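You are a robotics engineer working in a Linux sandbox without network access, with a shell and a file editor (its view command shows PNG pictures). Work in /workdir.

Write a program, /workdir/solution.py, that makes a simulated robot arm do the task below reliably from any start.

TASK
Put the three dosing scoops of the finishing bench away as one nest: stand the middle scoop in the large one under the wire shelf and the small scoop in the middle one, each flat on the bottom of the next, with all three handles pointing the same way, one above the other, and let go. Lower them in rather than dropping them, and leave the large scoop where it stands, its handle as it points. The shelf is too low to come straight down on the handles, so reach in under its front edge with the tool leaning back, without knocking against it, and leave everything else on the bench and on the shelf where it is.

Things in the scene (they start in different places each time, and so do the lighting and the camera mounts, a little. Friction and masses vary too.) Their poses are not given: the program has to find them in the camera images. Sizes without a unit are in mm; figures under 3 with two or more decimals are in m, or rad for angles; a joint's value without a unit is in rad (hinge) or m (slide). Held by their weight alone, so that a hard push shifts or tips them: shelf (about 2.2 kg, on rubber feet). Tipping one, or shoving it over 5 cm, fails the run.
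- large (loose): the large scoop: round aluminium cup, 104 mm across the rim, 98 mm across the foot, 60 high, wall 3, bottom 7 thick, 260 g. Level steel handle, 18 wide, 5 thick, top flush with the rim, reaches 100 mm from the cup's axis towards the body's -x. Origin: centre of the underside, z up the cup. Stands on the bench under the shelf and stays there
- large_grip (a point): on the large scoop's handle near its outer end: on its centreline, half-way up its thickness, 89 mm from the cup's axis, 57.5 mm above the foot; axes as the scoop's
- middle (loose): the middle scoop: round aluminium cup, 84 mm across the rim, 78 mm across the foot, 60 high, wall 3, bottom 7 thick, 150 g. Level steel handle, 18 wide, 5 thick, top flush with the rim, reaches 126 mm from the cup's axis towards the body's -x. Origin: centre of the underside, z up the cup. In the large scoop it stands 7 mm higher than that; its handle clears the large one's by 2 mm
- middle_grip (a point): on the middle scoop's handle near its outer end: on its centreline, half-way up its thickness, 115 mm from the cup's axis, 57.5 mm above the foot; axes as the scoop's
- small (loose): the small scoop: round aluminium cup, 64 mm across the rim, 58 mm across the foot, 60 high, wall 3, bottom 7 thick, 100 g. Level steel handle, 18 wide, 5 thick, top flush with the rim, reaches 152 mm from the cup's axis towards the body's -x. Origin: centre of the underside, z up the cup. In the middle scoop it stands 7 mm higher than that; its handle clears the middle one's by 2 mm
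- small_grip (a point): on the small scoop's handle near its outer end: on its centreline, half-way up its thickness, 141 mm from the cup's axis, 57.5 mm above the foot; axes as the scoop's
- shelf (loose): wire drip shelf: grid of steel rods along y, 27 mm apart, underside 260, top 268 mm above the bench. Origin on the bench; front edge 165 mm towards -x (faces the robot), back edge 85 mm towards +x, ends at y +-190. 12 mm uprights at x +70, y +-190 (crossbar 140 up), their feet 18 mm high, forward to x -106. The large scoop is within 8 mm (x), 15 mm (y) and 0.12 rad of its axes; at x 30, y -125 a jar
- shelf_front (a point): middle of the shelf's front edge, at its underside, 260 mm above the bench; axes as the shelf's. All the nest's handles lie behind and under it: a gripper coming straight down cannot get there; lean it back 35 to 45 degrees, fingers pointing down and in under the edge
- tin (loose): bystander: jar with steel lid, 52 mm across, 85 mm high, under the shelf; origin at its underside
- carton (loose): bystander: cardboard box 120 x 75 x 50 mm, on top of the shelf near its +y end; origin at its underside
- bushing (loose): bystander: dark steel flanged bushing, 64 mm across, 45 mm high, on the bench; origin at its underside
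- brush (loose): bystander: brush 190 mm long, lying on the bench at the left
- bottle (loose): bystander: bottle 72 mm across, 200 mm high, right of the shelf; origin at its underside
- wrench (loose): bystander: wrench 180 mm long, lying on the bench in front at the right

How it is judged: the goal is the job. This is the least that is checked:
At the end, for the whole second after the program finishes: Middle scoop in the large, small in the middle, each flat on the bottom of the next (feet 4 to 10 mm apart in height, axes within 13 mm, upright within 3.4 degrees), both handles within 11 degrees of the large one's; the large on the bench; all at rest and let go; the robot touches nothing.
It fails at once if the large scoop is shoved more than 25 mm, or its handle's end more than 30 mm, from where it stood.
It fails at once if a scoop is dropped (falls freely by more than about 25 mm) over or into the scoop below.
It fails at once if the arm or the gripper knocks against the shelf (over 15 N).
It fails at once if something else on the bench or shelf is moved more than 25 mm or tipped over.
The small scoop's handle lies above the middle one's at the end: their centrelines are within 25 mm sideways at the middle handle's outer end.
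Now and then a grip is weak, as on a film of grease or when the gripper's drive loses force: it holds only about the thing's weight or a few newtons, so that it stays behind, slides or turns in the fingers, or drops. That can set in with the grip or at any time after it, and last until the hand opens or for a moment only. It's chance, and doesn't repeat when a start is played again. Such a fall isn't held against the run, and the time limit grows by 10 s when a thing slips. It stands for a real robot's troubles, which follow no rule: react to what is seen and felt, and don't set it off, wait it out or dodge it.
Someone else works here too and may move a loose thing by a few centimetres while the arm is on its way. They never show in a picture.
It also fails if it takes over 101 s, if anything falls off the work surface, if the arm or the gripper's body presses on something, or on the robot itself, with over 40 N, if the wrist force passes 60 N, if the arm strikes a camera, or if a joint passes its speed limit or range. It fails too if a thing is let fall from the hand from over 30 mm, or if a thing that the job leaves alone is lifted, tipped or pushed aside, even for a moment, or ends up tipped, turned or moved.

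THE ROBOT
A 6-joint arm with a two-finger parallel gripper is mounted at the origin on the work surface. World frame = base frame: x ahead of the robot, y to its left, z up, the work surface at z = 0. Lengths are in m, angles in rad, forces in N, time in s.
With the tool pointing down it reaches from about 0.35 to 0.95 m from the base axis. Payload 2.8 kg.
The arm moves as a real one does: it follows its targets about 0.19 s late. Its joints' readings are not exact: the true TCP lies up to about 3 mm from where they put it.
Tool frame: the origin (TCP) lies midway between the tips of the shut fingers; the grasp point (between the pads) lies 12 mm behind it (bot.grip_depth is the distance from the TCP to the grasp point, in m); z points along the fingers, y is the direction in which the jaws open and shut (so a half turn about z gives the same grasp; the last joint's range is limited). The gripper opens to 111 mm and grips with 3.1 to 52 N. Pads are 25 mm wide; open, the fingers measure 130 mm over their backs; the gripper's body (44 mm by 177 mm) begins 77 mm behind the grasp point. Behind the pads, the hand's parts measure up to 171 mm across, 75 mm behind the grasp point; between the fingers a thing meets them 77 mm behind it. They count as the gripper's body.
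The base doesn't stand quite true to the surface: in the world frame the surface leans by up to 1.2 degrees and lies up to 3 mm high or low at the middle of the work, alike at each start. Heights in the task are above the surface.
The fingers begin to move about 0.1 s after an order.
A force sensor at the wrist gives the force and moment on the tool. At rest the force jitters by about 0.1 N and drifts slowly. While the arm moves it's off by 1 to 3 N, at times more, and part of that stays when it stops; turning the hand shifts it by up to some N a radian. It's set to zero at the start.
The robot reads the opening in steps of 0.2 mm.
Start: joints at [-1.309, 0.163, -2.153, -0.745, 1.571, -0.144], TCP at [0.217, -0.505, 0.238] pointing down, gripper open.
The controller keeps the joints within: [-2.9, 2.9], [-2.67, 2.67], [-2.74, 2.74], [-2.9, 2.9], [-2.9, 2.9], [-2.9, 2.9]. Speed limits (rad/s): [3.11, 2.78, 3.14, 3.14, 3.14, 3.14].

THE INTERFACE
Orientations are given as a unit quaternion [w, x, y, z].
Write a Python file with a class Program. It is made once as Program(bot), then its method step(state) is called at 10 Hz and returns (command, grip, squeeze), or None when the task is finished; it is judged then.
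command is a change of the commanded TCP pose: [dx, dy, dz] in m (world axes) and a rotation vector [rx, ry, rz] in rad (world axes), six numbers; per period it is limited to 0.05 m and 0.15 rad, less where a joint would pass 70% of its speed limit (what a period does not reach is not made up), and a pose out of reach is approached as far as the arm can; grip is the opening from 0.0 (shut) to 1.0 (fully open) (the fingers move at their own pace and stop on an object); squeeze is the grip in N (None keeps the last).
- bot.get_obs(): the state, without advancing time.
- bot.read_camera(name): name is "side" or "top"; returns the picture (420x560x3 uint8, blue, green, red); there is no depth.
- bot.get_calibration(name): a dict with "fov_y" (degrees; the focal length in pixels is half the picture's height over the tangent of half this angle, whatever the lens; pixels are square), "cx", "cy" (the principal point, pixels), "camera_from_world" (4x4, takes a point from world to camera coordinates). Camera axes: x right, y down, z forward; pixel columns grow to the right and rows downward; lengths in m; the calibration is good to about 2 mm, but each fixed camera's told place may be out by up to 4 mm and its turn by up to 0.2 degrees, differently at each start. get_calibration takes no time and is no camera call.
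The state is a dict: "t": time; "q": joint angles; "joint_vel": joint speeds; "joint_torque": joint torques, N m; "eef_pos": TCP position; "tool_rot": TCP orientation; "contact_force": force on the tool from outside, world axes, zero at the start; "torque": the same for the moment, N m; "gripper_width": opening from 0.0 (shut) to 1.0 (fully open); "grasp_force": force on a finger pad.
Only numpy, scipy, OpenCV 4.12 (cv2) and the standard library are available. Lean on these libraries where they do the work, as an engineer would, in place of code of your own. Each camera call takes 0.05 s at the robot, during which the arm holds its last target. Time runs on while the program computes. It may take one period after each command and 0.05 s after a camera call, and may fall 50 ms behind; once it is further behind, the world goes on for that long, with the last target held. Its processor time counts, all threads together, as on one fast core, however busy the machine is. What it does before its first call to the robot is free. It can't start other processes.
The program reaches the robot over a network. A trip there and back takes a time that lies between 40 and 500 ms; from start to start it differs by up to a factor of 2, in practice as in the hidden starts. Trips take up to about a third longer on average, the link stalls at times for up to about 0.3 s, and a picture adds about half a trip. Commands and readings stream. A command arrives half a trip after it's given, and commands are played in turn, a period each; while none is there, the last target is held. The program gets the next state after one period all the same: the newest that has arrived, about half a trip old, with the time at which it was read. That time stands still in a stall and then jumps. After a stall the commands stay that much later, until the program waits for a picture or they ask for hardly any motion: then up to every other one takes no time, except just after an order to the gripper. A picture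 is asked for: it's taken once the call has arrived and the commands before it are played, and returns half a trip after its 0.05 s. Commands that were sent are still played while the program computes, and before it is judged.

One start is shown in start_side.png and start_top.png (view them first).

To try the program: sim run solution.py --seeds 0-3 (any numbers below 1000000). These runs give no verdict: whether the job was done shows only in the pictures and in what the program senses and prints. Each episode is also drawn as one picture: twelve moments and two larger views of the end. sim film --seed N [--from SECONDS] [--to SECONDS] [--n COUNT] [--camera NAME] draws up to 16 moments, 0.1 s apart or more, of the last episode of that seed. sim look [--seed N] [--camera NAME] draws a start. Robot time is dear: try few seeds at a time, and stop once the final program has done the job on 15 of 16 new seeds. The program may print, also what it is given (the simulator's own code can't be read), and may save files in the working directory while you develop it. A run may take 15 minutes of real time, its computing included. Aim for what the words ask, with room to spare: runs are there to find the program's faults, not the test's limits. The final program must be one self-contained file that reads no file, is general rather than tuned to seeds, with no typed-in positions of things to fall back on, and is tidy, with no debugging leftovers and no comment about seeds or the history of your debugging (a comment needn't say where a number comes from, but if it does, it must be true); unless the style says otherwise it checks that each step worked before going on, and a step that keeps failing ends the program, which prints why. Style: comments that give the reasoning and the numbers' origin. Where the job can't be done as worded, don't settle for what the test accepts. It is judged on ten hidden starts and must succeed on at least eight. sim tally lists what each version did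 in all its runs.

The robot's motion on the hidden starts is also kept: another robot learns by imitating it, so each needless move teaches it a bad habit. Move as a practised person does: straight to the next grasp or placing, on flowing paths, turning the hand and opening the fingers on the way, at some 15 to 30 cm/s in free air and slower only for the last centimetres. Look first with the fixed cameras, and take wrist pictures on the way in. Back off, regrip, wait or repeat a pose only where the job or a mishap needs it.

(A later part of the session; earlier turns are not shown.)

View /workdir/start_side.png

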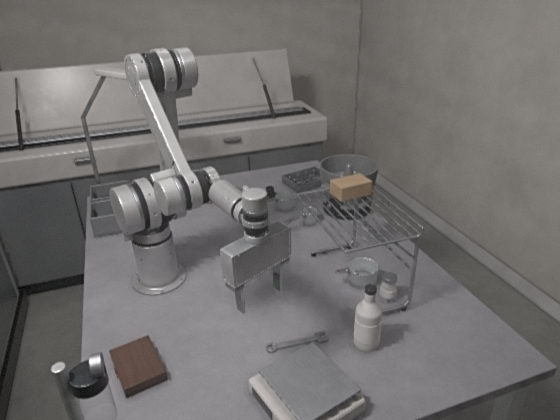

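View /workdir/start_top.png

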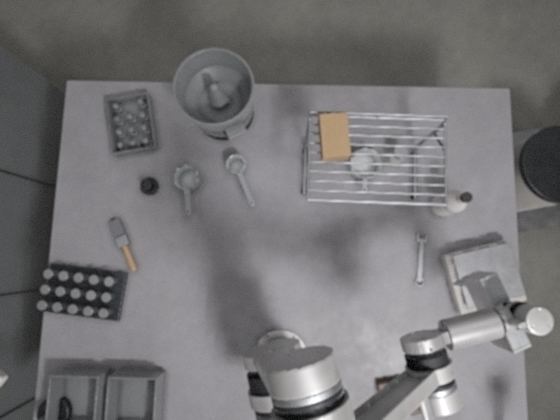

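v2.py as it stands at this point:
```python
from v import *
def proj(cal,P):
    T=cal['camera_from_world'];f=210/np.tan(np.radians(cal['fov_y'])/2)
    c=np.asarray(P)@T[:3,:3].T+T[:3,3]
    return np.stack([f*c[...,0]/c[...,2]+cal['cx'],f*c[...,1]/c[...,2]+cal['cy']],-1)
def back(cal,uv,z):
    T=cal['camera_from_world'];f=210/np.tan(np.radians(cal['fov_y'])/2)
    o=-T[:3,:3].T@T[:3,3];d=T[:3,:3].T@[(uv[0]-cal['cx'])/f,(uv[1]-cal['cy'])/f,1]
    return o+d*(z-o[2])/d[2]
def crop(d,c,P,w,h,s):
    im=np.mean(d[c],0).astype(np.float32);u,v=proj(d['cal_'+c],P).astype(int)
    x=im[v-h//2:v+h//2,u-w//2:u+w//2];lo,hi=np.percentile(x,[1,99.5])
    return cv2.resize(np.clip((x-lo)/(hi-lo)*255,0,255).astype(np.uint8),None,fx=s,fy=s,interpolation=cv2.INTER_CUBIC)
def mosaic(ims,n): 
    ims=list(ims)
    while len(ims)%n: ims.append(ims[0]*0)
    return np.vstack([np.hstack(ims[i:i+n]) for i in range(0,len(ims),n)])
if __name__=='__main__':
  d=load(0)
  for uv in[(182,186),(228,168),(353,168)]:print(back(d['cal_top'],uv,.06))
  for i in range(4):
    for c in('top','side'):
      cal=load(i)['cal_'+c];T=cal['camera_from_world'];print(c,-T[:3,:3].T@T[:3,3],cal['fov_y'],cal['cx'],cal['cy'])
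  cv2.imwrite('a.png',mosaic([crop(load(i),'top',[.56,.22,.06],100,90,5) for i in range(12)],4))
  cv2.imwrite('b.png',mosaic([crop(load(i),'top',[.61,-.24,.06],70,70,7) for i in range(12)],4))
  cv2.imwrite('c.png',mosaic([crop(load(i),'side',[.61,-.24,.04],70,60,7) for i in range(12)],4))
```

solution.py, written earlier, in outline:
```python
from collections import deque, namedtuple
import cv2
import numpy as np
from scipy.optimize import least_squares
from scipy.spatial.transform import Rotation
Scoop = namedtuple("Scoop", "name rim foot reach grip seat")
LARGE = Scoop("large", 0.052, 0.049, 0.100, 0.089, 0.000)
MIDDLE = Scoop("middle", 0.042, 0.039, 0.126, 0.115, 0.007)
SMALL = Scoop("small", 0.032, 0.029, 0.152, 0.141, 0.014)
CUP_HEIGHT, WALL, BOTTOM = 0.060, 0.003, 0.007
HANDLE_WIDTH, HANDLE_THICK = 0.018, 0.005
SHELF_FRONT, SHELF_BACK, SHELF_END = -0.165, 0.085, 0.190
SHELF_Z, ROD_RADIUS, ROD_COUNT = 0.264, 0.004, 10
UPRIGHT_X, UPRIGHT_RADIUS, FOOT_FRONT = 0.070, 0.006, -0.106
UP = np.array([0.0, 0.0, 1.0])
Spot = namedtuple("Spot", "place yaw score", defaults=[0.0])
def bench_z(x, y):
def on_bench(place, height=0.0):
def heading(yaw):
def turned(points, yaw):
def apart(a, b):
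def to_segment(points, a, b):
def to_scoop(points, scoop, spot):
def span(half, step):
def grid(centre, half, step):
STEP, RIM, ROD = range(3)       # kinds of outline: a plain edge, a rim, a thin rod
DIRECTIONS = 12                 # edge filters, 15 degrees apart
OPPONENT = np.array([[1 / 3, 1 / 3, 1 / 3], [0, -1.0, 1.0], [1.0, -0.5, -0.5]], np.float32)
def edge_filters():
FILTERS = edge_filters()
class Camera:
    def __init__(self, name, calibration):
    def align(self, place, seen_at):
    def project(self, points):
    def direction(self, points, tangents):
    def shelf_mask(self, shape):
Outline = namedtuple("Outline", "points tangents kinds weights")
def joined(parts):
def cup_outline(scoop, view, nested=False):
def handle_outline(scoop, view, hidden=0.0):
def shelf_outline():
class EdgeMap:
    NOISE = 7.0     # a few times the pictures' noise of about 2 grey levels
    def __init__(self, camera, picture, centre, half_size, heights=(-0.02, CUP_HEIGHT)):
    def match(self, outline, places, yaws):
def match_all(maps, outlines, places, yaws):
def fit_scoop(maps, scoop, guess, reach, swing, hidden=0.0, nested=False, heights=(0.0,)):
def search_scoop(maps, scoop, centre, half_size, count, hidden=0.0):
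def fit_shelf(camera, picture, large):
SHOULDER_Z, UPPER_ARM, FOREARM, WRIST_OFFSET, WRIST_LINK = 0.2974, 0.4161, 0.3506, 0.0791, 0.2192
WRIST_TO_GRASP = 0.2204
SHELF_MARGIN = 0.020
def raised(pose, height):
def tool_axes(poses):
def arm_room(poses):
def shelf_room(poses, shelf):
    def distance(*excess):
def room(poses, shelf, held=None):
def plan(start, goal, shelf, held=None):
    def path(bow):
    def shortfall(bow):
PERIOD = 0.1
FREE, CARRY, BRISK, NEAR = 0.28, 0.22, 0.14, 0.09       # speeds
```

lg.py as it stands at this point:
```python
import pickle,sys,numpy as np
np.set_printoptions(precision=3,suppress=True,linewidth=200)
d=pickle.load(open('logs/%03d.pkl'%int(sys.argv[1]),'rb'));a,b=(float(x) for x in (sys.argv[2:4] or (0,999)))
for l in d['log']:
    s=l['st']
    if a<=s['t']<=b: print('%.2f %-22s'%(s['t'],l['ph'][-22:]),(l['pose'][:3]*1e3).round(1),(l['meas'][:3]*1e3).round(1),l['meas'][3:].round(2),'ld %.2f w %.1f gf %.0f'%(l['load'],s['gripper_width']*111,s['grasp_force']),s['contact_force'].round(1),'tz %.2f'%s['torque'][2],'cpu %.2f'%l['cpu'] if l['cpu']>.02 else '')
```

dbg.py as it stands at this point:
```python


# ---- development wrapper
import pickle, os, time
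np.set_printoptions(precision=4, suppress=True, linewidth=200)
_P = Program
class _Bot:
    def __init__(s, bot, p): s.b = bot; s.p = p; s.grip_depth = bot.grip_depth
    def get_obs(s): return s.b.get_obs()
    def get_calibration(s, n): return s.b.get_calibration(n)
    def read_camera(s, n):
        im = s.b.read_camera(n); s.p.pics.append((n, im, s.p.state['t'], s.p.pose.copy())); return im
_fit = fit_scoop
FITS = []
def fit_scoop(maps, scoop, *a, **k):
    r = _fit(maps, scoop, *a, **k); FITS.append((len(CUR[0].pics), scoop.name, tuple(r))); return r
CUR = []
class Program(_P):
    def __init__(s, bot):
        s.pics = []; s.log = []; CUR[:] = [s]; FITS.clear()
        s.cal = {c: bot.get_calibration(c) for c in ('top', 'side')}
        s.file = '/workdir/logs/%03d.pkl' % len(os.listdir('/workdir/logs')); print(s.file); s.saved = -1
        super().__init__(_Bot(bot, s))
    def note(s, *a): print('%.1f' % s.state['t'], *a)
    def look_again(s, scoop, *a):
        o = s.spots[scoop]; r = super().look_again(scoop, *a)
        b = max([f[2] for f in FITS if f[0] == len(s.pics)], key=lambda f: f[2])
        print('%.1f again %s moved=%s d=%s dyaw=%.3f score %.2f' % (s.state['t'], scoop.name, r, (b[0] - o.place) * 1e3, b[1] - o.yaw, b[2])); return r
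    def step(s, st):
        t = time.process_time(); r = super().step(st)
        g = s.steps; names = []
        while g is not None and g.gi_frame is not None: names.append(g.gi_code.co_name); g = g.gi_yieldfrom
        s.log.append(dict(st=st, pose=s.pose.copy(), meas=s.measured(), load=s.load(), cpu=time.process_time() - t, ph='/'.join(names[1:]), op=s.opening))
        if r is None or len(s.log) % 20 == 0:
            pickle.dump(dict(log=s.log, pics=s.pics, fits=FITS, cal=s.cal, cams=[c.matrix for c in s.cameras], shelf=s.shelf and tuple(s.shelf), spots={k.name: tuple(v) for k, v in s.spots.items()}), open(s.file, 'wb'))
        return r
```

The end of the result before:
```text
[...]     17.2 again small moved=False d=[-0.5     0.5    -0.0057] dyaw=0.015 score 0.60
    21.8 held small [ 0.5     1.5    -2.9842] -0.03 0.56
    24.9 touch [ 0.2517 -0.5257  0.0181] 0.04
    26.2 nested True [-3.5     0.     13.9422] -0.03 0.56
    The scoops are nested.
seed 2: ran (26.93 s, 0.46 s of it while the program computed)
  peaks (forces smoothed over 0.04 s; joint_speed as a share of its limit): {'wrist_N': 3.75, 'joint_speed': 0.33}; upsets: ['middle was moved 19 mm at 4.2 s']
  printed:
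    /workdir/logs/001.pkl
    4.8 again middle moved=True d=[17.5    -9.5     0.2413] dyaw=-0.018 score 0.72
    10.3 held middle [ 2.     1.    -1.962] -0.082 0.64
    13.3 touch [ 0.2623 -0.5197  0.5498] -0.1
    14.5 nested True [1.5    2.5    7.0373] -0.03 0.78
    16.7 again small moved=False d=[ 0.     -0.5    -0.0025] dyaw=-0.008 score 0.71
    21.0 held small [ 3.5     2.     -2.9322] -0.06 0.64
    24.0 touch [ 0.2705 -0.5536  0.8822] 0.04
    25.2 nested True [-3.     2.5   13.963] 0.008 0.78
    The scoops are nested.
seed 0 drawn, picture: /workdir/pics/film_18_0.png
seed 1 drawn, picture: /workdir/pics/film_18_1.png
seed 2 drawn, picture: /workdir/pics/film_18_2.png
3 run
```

```bash
cd /workdir; sed -i "s|'/workdir/logs/%03d.pkl' % len(os.listdir('/workdir/logs'))|'/workdir/logs/%03d.pkl' % (int(abs(s.cal['top']['camera_from_world'][0,3])*1e8) % 1000)|" dbg.py
cat > ov.py <<'E'
import sys,pickle
from solution import *
from v2 import mosaic
SC={s.name:s for s in(LARGE,MIDDLE,SMALL)}
def getlog(n):
    d=pickle.load(open('logs/%03d.pkl'%int(n),'rb'));cams={}
    for nm,m in zip(('top','side'),d['cams']):
        c=Camera(nm,d['cal'][nm]);c.matrix=m;c.shelf=Spot(*d['shelf']);cams[nm]=c
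    return d,cams
def overlay(cam,pic,items,P,w=80,s=4):
    u,v=cam.project(P).astype(int);u-=w//2;v-=w//2
    x=pic[v:v+w,u:u+w].astype(np.float32);lo,hi=np.percentile(x,[1,99.])
    im=cv2.resize(np.clip((x-lo)/(hi-lo)*255,0,255).astype(np.uint8),None,fx=s,fy=s,interpolation=cv2.INTER_CUBIC)
    for sc,f in items:
        view=cam.centre-f.place
        pts=np.vstack([cup_outline(sc,view,f.place[2]>.005 and f.place[2]<.02).points,turned(handle_outline(sc,turned(view,-f.yaw)).points,f.yaw)])[::2]+f.place
        for p in (cam.project(pts)-[u,v]+.5)*s-.5: cv2.circle(im,tuple((p*16).astype(int)),14,(0,0,255),-1,cv2.LINE_AA,4)
    return im
if __name__=='__main__':
  A=[]
  for n in sys.argv[1:]:
    d,cams=getlog(n)
    for k in range(4,len(d['pics'])+1,2):
        F=[f for f in d['fits'] if f[0]==k]
        if not F: continue
        best={}
        for f in F:
            if f[1] not in best or f[2][2]>best[f[1]].score: best[f[1]]=Spot(*f[2])
        P=list(best.values())[0].place+[-.02,0,.03]
        for nm,im,t,pose in d['pics'][k-2:k]: A.append(overlay(cams[nm],im,[(SC[a],b) for a,b in best.items()],P,80,6 if len(sys.argv)==2 else 4))
  cv2.imwrite('a.png',mosaic(A,4 if len(sys.argv)==2 else 6))
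E
python3 ov.py 1; python3 lg.py 1 4.5 16.5
```

View /workdir/a.png

View /workdir/pics/film_18_2.png

```text
4.51 put_away/pick/glide    [496.9 308.  103.6] [494.6 236.9 103.1] [0.2  0.68] ld 0.01 w 59.9 gf 0 [-0.   1.7  1. ] tz 0.00 
4.61 put_away/pick/glide    [497.  310.6 103.6] [495.2 261.1 103.2] [0.24 0.69] ld -0.02 w 59.9 gf 0 [1.6 0.3 1.2] tz 0.03 
4.71 put_away/pick/glide    [497.  310.6 102.5] [495.5 281.2 103.3] [0.26 0.69] ld -0.01 w 59.9 gf 0 [ 1.3 -1.5 -0.3] tz 0.04 cpu 0.10
5.22 put_away/pick/glide    [497.  310.6  99.1] [497.  309.3 104. ] [0.29 0.7 ] ld -0.01 w 59.9 gf 0 [-0.   0.7  0.4] tz 0.02 
5.32 put_away/pick/glide    [497.  310.6  93.5] [497.1 309.6 104. ] [0.29 0.7 ] ld -0.01 w 59.9 gf 0 [-0.1  0.5  0.6] tz 0.02 
5.42 put_away/pick/glide    [497.  310.6  85.6] [497.4 310.  104.3] [0.29 0.7 ] ld -0.01 w 59.9 gf 0 [ 0.   0.4 -0. ] tz -0.00 
5.52 put_away/pick/glide    [497.  310.6  77. ] [498.3 310.6 104.6] [0.29 0.7 ] ld -0.03 w 59.9 gf 0 [-0.1  0.4  1.2] tz 0.00 
5.62 put_away/pick/glide    [497.  310.6  69.9] [498.6 310.9 100.5] [0.29 0.7 ] ld -0.04 w 59.9 gf 0 [-0.4  1.3  0.3] tz 0.02 
5.72 put_away/pick/glide    [497.  310.6  65. ] [498.1 310.6  93.3] [0.29 0.7 ] ld -0.02 w 59.9 gf 0 [-0.9  0.5 -0.7] tz 0.01 
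5.82 put_away/pick/glide    [497.  310.6  62.4] [497.4 310.3  83.6] [0.29 0.7 ] ld 0.01 w 59.9 gf 0 [-0.7  0.6 -0.7] tz 0.01 
5.92 put_away/pick/glide    [497.  310.6  61.6] [496.9 310.   74.8] [0.29 0.7 ] ld -0.00 w 59.9 gf 0 [-0.9  1.2 -0.6] tz 0.01 
6.02 put_away/pick/wait     [497.  310.6  61.6] [496.6 309.9  68.3] [0.29 0.7 ] ld 0.02 w 59.9 gf 0 [-0.2  1.1 -0.1] tz 0.01 
6.12 put_away/pick/wait     [497.  310.6  61.6] [496.7 310.   64.6] [0.29 0.7 ] ld 0.02 w 59.9 gf 0 [ 0.  1. -0.] tz 0.01 
6.22 put_away/pick/wait     [497.  310.6  61.6] [496.9 310.1  63. ] [0.29 0.7 ] ld -0.00 w 59.9 gf 0 [-0.4  0.9  0.5] tz 0.01 
6.32 put_away/pick/wait     [497.  310.6  61.6] [497.1 310.2  62.8] [0.29 0.7 ] ld 0.00 w 53.3 gf 0 [-0.5  0.5 -0.1] tz 0.00 
6.42 put_away/pick/wait     [497.  310.6  61.6] [497.2 310.2  62.9] [0.29 0.7 ] ld -0.02 w 41.6 gf 0 [-0.4  0.6  0.3] tz 0.04 
6.52 put_away/pick/wait     [497.  310.6  61.6] [497.2 310.2  62.8] [0.29 0.7 ] ld -0.01 w 29.4 gf 0 [-0.5  0.3  0.3] tz -0.00 
6.62 put_away/carry/glide   [497.  310.6  62.7] [497.2 310.1  62.6] [0.29 0.7 ] ld -0.07 w 17.5 gf 45 [ 0.3 -1.3  0.3] tz -0.46 cpu 0.07
6.72 put_away/carry/glide   [497.  310.6  66.1] [497.2 310.1  62.5] [0.29 0.7 ] ld -0.07 w 17.2 gf 50 [-0.6  0.6  1.1] tz 0.04 
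6.82 put_away/carry/glide   [497.  310.6  72.2] [497.2 310.1  62.5] [0.29 0.7 ] ld -0.07 w 17.2 gf 50 [-0.8  0.7  1.3] tz 0.06 
6.92 put_away/carry/glide   [497.  310.6  81.7] [497.2 310.1  62.5] [0.29 0.7 ] ld -0.05 w 17.2 gf 50 [-0.9  0.8  1.3] tz 0.03 
7.02 put_away/carry/glide   [497.  310.6  93.5] [497.2 310.2  62.7] [0.29 0.7 ] ld 0.01 w 17.2 gf 50 [-0.1  0.6 -0. ] tz 0.02 
7.12 put_away/carry/glide   [496.9 309.8 106. ] [497.3 310.2  66.5] [0.29 0.7 ] ld 0.31 w 17.2 gf 50 [-1.   1.9 -0.7] tz 0.01 
7.22 put_away/carry/glide   [496.8 306.2 117. ] [497.  310.   73.5] [0.29 0.7 ] ld 0.36 w 17.2 gf 50 [ 0.   0.9 -2.5] tz 0.00 
7.32 put_away/carry/glide   [496.7 298.  124.5] [497.3 310.2  84.8] [0.29 0.7 ] ld 0.34 w 17.2 gf 50 [-0.7 -0.7 -1.5] tz 0.01 
7.42 put_away/carry/glide   [496.6 285.2 128.5] [497.6 310.3  97.6] [0.29 0.7 ] ld 0.32 w 17.2 gf 50 [-0.   0.2 -1.5] tz 0.01 
7.52 put_away/carry/glide   [496.7 268.4 129.6] [497.1 309.7 109.9] [0.29 0.71] ld 0.32 w 17.2 gf 50 [-0.3  0.5 -0.7] tz 0.00 
7.62 put_away/carry/glide   [497.2 249.5 129.5] [495.8 307.  120.3] [0.28 0.71] ld 0.30 w 17.2 gf 50 [-1.1  1.  -2. ] tz 0.05 
7.72 put_away/carry/glide   [498.1 230.1 129.4] [495.4 297.9 126.3] [0.26 0.7 ] ld 0.24 w 17.2 gf 50 [0.2 1.  0.3] tz 0.07 
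7.82 put_away/carry/glide   [499.4 210.1 129.3] [495.7 283.  126.8] [0.22 0.69] ld 0.38 w 17.2 gf 50 [-1.8  1.5  1. ] tz 0.05 
7.92 put_away/carry/glide   [501.  189.6 129.2] [497.1 265.4 130.3] [0.17 0.7 ] ld 0.32 w 17.2 gf 50 [-1.6 -0.2  0.1] tz 0.01 
8.02 put_away/carry/glide   [502.8 168.7 129. ] [498.6 246.4 132.7] [0.13 0.7 ] ld 0.28 w 17.2 gf 50 [-0.9  2.4  0.9] tz 0.03 
8.12 put_away/carry/glide   [504.6 147.4 128.9] [499.6 226.6 131.8] [0.09 0.7 ] ld 0.33 w 17.2 gf 50 [ 0.4  1.5 -1. ] tz 0.01 
8.22 put_away/carry/glide   [506.4 125.9 128.8] [500.7 206.3 130.9] [0.05 0.7 ] ld 0.36 w 17.2 gf 50 [ 0.3  2.2 -3.2] tz 0.05 
8.32 put_away/carry/glide   [508.  104.1 128.7] [502.5 185.1 130.9] [0.02 0.7 ] ld 0.34 w 17.2 gf 50 [-1.3  0.3 -1.1] tz 0.00 
8.42 put_away/carry/glide   [509.2  82.2 128.5] [504.2 164.3 130.8] [-0.   0.7] ld 0.32 w 17.2 gf 50 [0.5 0.7 0.7] tz 0.00 
8.52 put_away/carry/glide   [509.8  60.3 128.4] [505.9 143.  130.6] [-0.02  0.7 ] ld 0.32 w 17.2 gf 50 [-1.1  1.1 -1.2] tz 0.01 
8.62 put_away/carry/glide   [509.9  38.5 128.3] [507.6 121.5 130.4] [-0.04  0.7 ] ld 0.33 w 17.2 gf 50 [ 0.5  2.1 -2.8] tz 0.01 
8.72 put_away/carry/glide   [509.2  16.7 128.1] [509.   99.8 130.2] [-0.04  0.7 ] ld 0.33 w 17.2 gf 50 [-0.3  0.4 -2.1] tz 0.01 
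8.82 put_away/carry/glide   [507.7  -4.9 128. ] [510.   77.9 129.9] [-0.05  0.7 ] ld 0.32 w 17.2 gf 50 [ 0.5 -0.6 -1.4] tz 0.01 
8.92 put_away/carry/glide   [505.2 -26.3 127.9] [510.5  56.1 129.6] [-0.05  0.7 ] ld 0.33 w 17.2 gf 50 [-2.   1.3 -2.1] tz 0.02 
9.02 put_away/carry/glide   [501.7 -47.3 127.8] [510.3  34.2 129.4] [-0.04  0.7 ] ld 0.35 w 17.2 gf 50 [-0.6 -0.5 -2.7] tz 0.00 
9.12 put_away/carry/glide   [497.2 -68.1 127.7] [509.4  12.5 129.1] [-0.03  0.7 ] ld 0.34 w 17.2 gf 50 [-0.4  0.6 -0.6] tz 0.01 
9.22 put_away/carry/glide   [491.6 -88.4 127.5] [507.7  -9.2 128.8] [-0.01  0.7 ] ld 0.31 w 17.2 gf 50 [0.8 0.7 0. ] tz 0.01 
9.32 put_away/carry/glide   [ 485.  -108.3  127.4] [505.  -30.6 128.8] [0.  0.7] ld 0.32 w 17.2 gf 50 [ 0.5  0.7 -2.1] tz 0.01 
9.42 put_away/carry/glide   [ 477.4 -127.8  127.3] [501.2 -51.5 129.7] [0.02 0.7 ] ld 0.34 w 17.2 gf 50 [-0.5  1.4 -2. ] tz 0.01 
9.52 put_away/carry/glide   [ 468.8 -146.8  127.2] [495.9 -72.  128.1] [0.05 0.7 ] ld 0.34 w 17.2 gf 50 [-0.7  0.7 -1.3] tz 0.01 
9.62 put_away/carry/glide   [ 459.2 -165.3  127.1] [489.6 -92.  126. ] [0.07 0.69] ld 0.33 w 17.2 gf 50 [-1.2  0.4 -0.6] tz 0.03 
9.72 put_away/carry/glide   [ 449.5 -182.2  127. ] [ 482.8 -111.8  125.7] [0.1  0.69] ld 0.32 w 17.2 gf 50 [ 0.4  0.1 -0.7] tz 0.01 
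9.82 put_away/carry/glide   [ 441.4 -195.5  126.9] [ 475.1 -131.3  125.6] [0.12 0.69] ld 0.32 w 17.2 gf 50 [2.  0.1 0.6] tz 0.02 
9.92 put_away/carry/glide   [ 435.9 -204.3  126.9] [ 466.4 -150.3  125.4] [0.15 0.69] ld 0.33 w 17.2 gf 50 [-0.4  1.  -1.6] tz 0.02 
10.02 put_away/carry/glide   [ 433.  -208.6  126.9] [ 457.1 -168.4  125.3] [0.18 0.69] ld 0.34 w 17.2 gf 50 [ 0.2  1.4 -2. ] tz 0.01 
10.12 put_away/carry/glide   [ 432.3 -209.7  126.9] [ 448.2 -184.5  125.6] [0.2  0.69] ld 0.35 w 17.2 gf 50 [ 0.5 -0.6 -0.1] tz -0.02 
10.22 away/carry/settle/wait [ 432.3 -209.7  126.9] [ 440.8 -197.2  126.5] [0.22 0.69] ld 0.36 w 17.2 gf 50 [ 0.4 -1.2  0.2] tz -0.01 
10.32 away/carry/settle/wait [ 432.3 -209.7  126.9] [ 435.8 -205.6  127.4] [0.23 0.7 ] ld 0.35 w 17.2 gf 50 [ 1.  -0.9 -1.1] tz -0.01 
10.42 put_away/aim           [ 432.3 -209.7  126.9] [ 433.1 -209.5  127.5] [0.24 0.7 ] ld 0.33 w 17.2 gf 50 [-0.3  0.3 -1.4] tz -0.01 cpu 0.05
10.92 ut_away/lower_in/glide [ 433.6 -210.5  126.8] [ 432.4 -209.9  127.2] [0.25 0.7 ] ld 0.34 w 17.2 gf 50 [ 0.4  0.8 -1.2] tz 0.00 
11.02 ut_away/lower_in/glide [ 437.5 -213.   126.8] [ 432.4 -210.   127.3] [0.25 0.7 ] ld 0.34 w 17.2 gf 50 [ 0.2  0.7 -1.2] tz 0.01 
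11.12 ut_away/lower_in/glide [ 443.9 -217.1  126.7] [ 432.4 -210.   127.4] [0.25 0.7 ] ld 0.33 w 17.2 gf 50 [ 0.3  0.6 -1.2] tz 0.00 
11.22 ut_away/lower_in/glide [ 453.  -222.9  126.5] [ 432.4 -210.   127.3] [0.25 0.7 ] ld 0.33 w 17.2 gf 50 [ 0.3  0.9 -0.9] tz 0.03 
11.32 ut_away/lower_in/glide [ 463.3 -229.5  126.3] [ 433.  -210.7  127.1] [0.24 0.7 ] ld 0.38 w 17.2 gf 50 [-0.4  2.7 -1. ] tz 0.07 
11.42 ut_away/lower_in/glide [ 473.6 -236.2  126.1] [ 437.1 -216.   127.1] [0.22 0.7 ] ld 0.37 w 17.2 gf 50 [ 0.2  0.9 -2.4] tz 0.01 
11.52 ut_away/lower_in/glide [ 483.9 -242.8  126. ] [ 444.6 -220.9  127.1] [0.2 0.7] ld 0.34 w 17.2 gf 50 [ 0.1 -0.4 -1.6] tz 0.02 
11.62 ut_away/lower_in/glide [ 493.5 -248.9  125.8] [ 453.5 -226.4  127.3] [0.18 0.71] ld 0.34 w 17.2 gf 50 [-1.8  0.2 -1.7] tz 0.02 
11.72 ut_away/lower_in/glide [ 501.  -253.8  125.4] [ 463.4 -232.8  127.8] [0.16 0.71] ld 0.35 w 17.2 gf 50 [ 0.1 -1.2 -0.8] tz 0.01 
11.82 ut_away/lower_in/glide [ 505.9 -256.9  125. ] [ 473.7 -239.5  128.5] [0.13 0.71] ld 0.34 w 17.2 gf 50 [ 0.4  1.3 -0.9] tz 0.03 
11.92 ut_away/lower_in/glide [ 508.3 -258.5  123.7] [ 483.9 -246.2  129.7] [0.11 0.72] ld 0.34 w 17.2 gf 50 [ 0.2  1.1 -0.6] tz 0.01 
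12.02 ut_away/lower_in/glide [ 508.9 -258.8  120.5] [ 493.  -252.   130.8] [0.08 0.72] ld 0.31 w 17.2 gf 50 [ 2.3 -0.6 -1.5] tz -0.01 
12.12 ut_away/lower_in/glide [ 509.  -258.8  115.2] [ 500.1 -256.3  130.5] [0.07 0.72] ld 0.30 w 17.2 gf 50 [ 0.6  1.  -1.8] tz -0.02 
12.22 ut_away/lower_in/glide [ 509.2 -258.8  107.8] [ 504.8 -258.4  128.2] [0.06 0.72] ld 0.33 w 17.2 gf 50 [ 0.7  0.7 -0.2] tz 0.01 
12.32 ut_away/lower_in/glide [ 509.3 -258.8   99.1] [ 507.3 -259.   124.5] [0.05 0.72] ld 0.31 w 17.2 gf 50 [ 0.2  0.  -1.3] tz 0.02 
12.42 ut_away/lower_in/glide [ 509.5 -258.8   90.1] [ 508.2 -259.1  118.6] [0.05 0.71] ld 0.30 w 17.2 gf 50 [-0.5 -0.1  0.4] tz 0.03 
12.52 ut_away/lower_in/glide [ 509.6 -258.8   81.8] [ 508.7 -259.1  112.4] [0.05 0.71] ld 0.33 w 17.2 gf 50 [-0.7  0.8  0.8] tz -0.01 
12.62 ut_away/lower_in/glide [ 509.8 -258.8   75.2] [ 509.1 -259.2  105.5] [0.05 0.71] ld 0.33 w 17.2 gf 50 [ 0.5  0.6 -0.3] tz 0.02 
12.72 ut_away/lower_in/glide [ 509.8 -258.8   70.6] [ 509.2 -259.1   97. ] [0.05 0.71] ld 0.33 w 17.2 gf 50 [-0.9 -0.6  0.4] tz 0.01 
12.82 ut_away/lower_in/glide [ 509.9 -258.8   68.1] [ 509.3 -259.    88.4] [0.05 0.7 ] ld 0.33 w 17.2 gf 50 [ 0.5  0.5 -1. ] tz 0.01 
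12.92 ut_away/lower_in/glide [ 509.9 -258.8   67. ] [ 509.5 -258.9   80.7] [0.05 0.7 ] ld 0.33 w 17.2 gf 50 [ 0.9  0.7 -0.2] tz 0.03 
13.02 ut_away/lower_in/glide [ 509.9 -258.8   66.3] [ 509.6 -258.9   74.8] [0.05 0.7 ] ld 0.35 w 17.2 gf 50 [-0.4 -0.4 -1. ] tz 0.00 
13.12 ut_away/lower_in/glide [ 509.9 -258.8   65.6] [ 509.7 -259.    70.9] [0.05 0.7 ] ld 0.33 w 17.2 gf 50 [ 0.   1.2 -0.9] tz 0.01 
13.22 ut_away/lower_in/glide [ 509.9 -258.8   64.9] [ 509.9 -259.1   69. ] [0.05 0.7 ] ld 0.23 w 17.2 gf 50 [ 0.4  0.1 -0.1] tz 0.02 
13.32 ut_away/lower_in/glide [ 509.9 -258.8   64.2] [ 510.1 -259.2   68.2] [0.05 0.7 ] ld 0.19 w 17.2 gf 50 [ 0.1  1.  -0.4] tz 0.02 
13.42 ut_away/lower_in/glide [ 509.9 -258.8   63.5] [ 510.1 -259.4   67.5] [0.05 0.7 ] ld 0.17 w 17.2 gf 50 [-0.3  0.4 -0.3] tz 0.02 
13.52 put_away/lower_in      [ 509.9 -258.8   66.7] [ 510.1 -259.3   66.7] [0.05 0.7 ] ld 0.08 w 17.2 gf 50 [-0.2  0.7  0.4] tz 0.01 
13.62 ower_in/open_hand/wait [ 509.9 -258.8   66.7] [ 510.1 -259.3   66. ] [0.05 0.7 ] ld -0.04 w 17.2 gf 50 [-0.6  0.3  1.2] tz 0.01 
13.72 ower_in/open_hand/wait [ 509.9 -258.8   66.7] [ 510.1 -259.3   65.3] [0.05 0.7 ] ld -0.19 w 17.2 gf 50 [-1.1  0.2  2. ] tz -0.00 
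13.82 ower_in/open_hand/wait [ 509.9 -258.8   66.7] [ 510.1 -259.2   65.2] [0.05 0.7 ] ld -0.23 w 17.2 gf 50 [-0.5  0.5  2. ] tz -0.02 
13.92 ower_in/open_hand/wait [ 509.9 -258.8   66.7] [ 510.1 -259.2   65.1] [0.05 0.7 ] ld 0.04 w 23.9 gf 0 [-0.   0.9  0.2] tz 0.02 
14.02 ut_away/withdraw/glide [ 508.8 -258.8   68.1] [ 510.1 -259.3   65.4] [0.05 0.7 ] ld 0.02 w 35.6 gf 0 [ 0.1  0.4 -0.4] tz 0.01 
14.12 ut_away/withdraw/glide [ 505.4 -259.    72.1] [ 510.5 -259.7   66.7] [0.05 0.7 ] ld 0.01 w 43.6 gf 0 [ 0.3  0.4 -0. ] tz -0.00 
14.22 ut_away/withdraw/glide [ 499.8 -259.2   78.8] [ 510.9 -260.1   68.1] [0.05 0.7 ] ld -0.00 w 44.9 gf 0 [0.3 0.1 0.3] tz -0.01 
14.32 ut_away/withdraw/glide [ 492.  -259.6   88.1] [ 510.2 -259.3   68.5] [0.05 0.7 ] ld 0.02 w 44.9 gf 0 [-0.2  0.5  0. ] tz -0.00 
14.42 ut_away/withdraw/glide [ 484.3 -260.    97.3] [ 508.5 -257.6   69.9] [0.05 0.7 ] ld 0.02 w 45.1 gf 0 [-0.4  0.4 -0.7] tz 0.00 
14.52 ut_away/withdraw/glide [ 478.8 -260.2  103.8] [ 505.1 -256.3   73.9] [0.05 0.7 ] ld 0.03 w 45.1 gf 0 [-0.3  1.5 -0.3] tz 0.02 
14.62 ut_away/withdraw/glide [ 475.6 -260.4  107.6] [ 498.9 -257.    81.1] [0.05 0.7 ] ld 0.03 w 45.1 gf 0 [ 0.3  1.3 -0.2] tz 0.02 
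14.72 ut_away/withdraw/glide [ 474.6 -260.4  108.9] [ 491.4 -258.9   90.4] [0.05 0.7 ] ld 0.03 w 45.1 gf 0 [-0.4  0.3  0.4] tz 0.01 
14.82 put_away/pick/glide    [ 474.7 -257.   108.9] [ 484.7 -260.5   99.5] [0.05 0.7 ] ld 0.03 w 45.1 gf 0 [-0.1  0.1  0. ] tz 0.01 cpu 0.13
15.37 put_away/pick/glide    [ 475.3 -246.5  108.8] [ 474.6 -260.6  108.8] [0.05 0.7 ] ld 0.03 w 45.1 gf 0 [0.1 0.1 0.1] tz 0.00 
15.47 put_away/pick/glide    [ 476.1 -229.2  108.8] [ 474.5 -260.6  108.8] [0.05 0.7 ] ld 0.03 w 45.1 gf 0 [0.1 0.1 0. ] tz 0.01 
15.57 put_away/pick/glide    [ 477.4 -204.9  108.7] [ 474.  -259.9  108.5] [0.05 0.7 ] ld 0.02 w 52.6 gf 0 [-0.1  0.3 -0.2] tz 0.00 
15.67 put_away/pick/glide    [ 478.7 -177.1  108.6] [ 473.8 -256.4  110.8] [0.04 0.7 ] ld 0.03 w 59.0 gf 0 [-1.  -0.1 -0.8] tz -0.02 
15.77 put_away/pick/glide    [ 480.1 -149.3  108.5] [ 475.3 -244.3  113.3] [0.05 0.7 ] ld 0.02 w 59.9 gf 0 [ 0.1  1.  -2. ] tz -0.01 
15.87 put_away/pick/glide    [ 481.3 -121.5  108.3] [ 476.7 -225.   112.6] [0.05 0.69] ld 0.03 w 59.9 gf 0 [-0.9 -1.1  0.3] tz -0.04 
15.97 put_away/pick/glide    [482.4 -93.7 108.1] [ 478.1 -200.8  111.7] [0.06 0.68] ld 0.02 w 59.9 gf 0 [-0.3 -1.   1.7] tz 0.01 
16.07 put_away/pick/glide    [483.4 -65.8 107.9] [ 479.7 -174.1  111. ] [0.07 0.67] ld -0.01 w 59.9 gf 0 [-1.4 -1.  -2.2] tz 0.01 
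16.17 put_away/pick/glide    [484.1 -37.9 107.6] [ 481.2 -146.8  110.5] [0.08 0.66] ld 0.00 w 59.9 gf 0 [-1.   2.9  1. ] tz -0.00 
16.27 put_away/pick/glide    [484.6 -10.1 107.2] [ 482.5 -120.3  110.1] [0.08 0.65] ld 0.01 w 59.9 gf 0 [ 0.6  2.5 -0.4] tz -0.00 
16.37 put_away/pick/glide    [484.7  17.9 106.6] [483.7 -93.1 109.9] [0.09 0.64] ld 0.00 w 59.9 gf 0 [-0.6  0.6 -0.2] tz 0.00 
16.47 put_away/pick/glide    [484.5  45.8 106. ] [484.7 -65.4 109.5] [0.1  0.63] ld 0.02 w 59.9 gf 0 [-0.5  0.6 -2.2] tz -0.00
```

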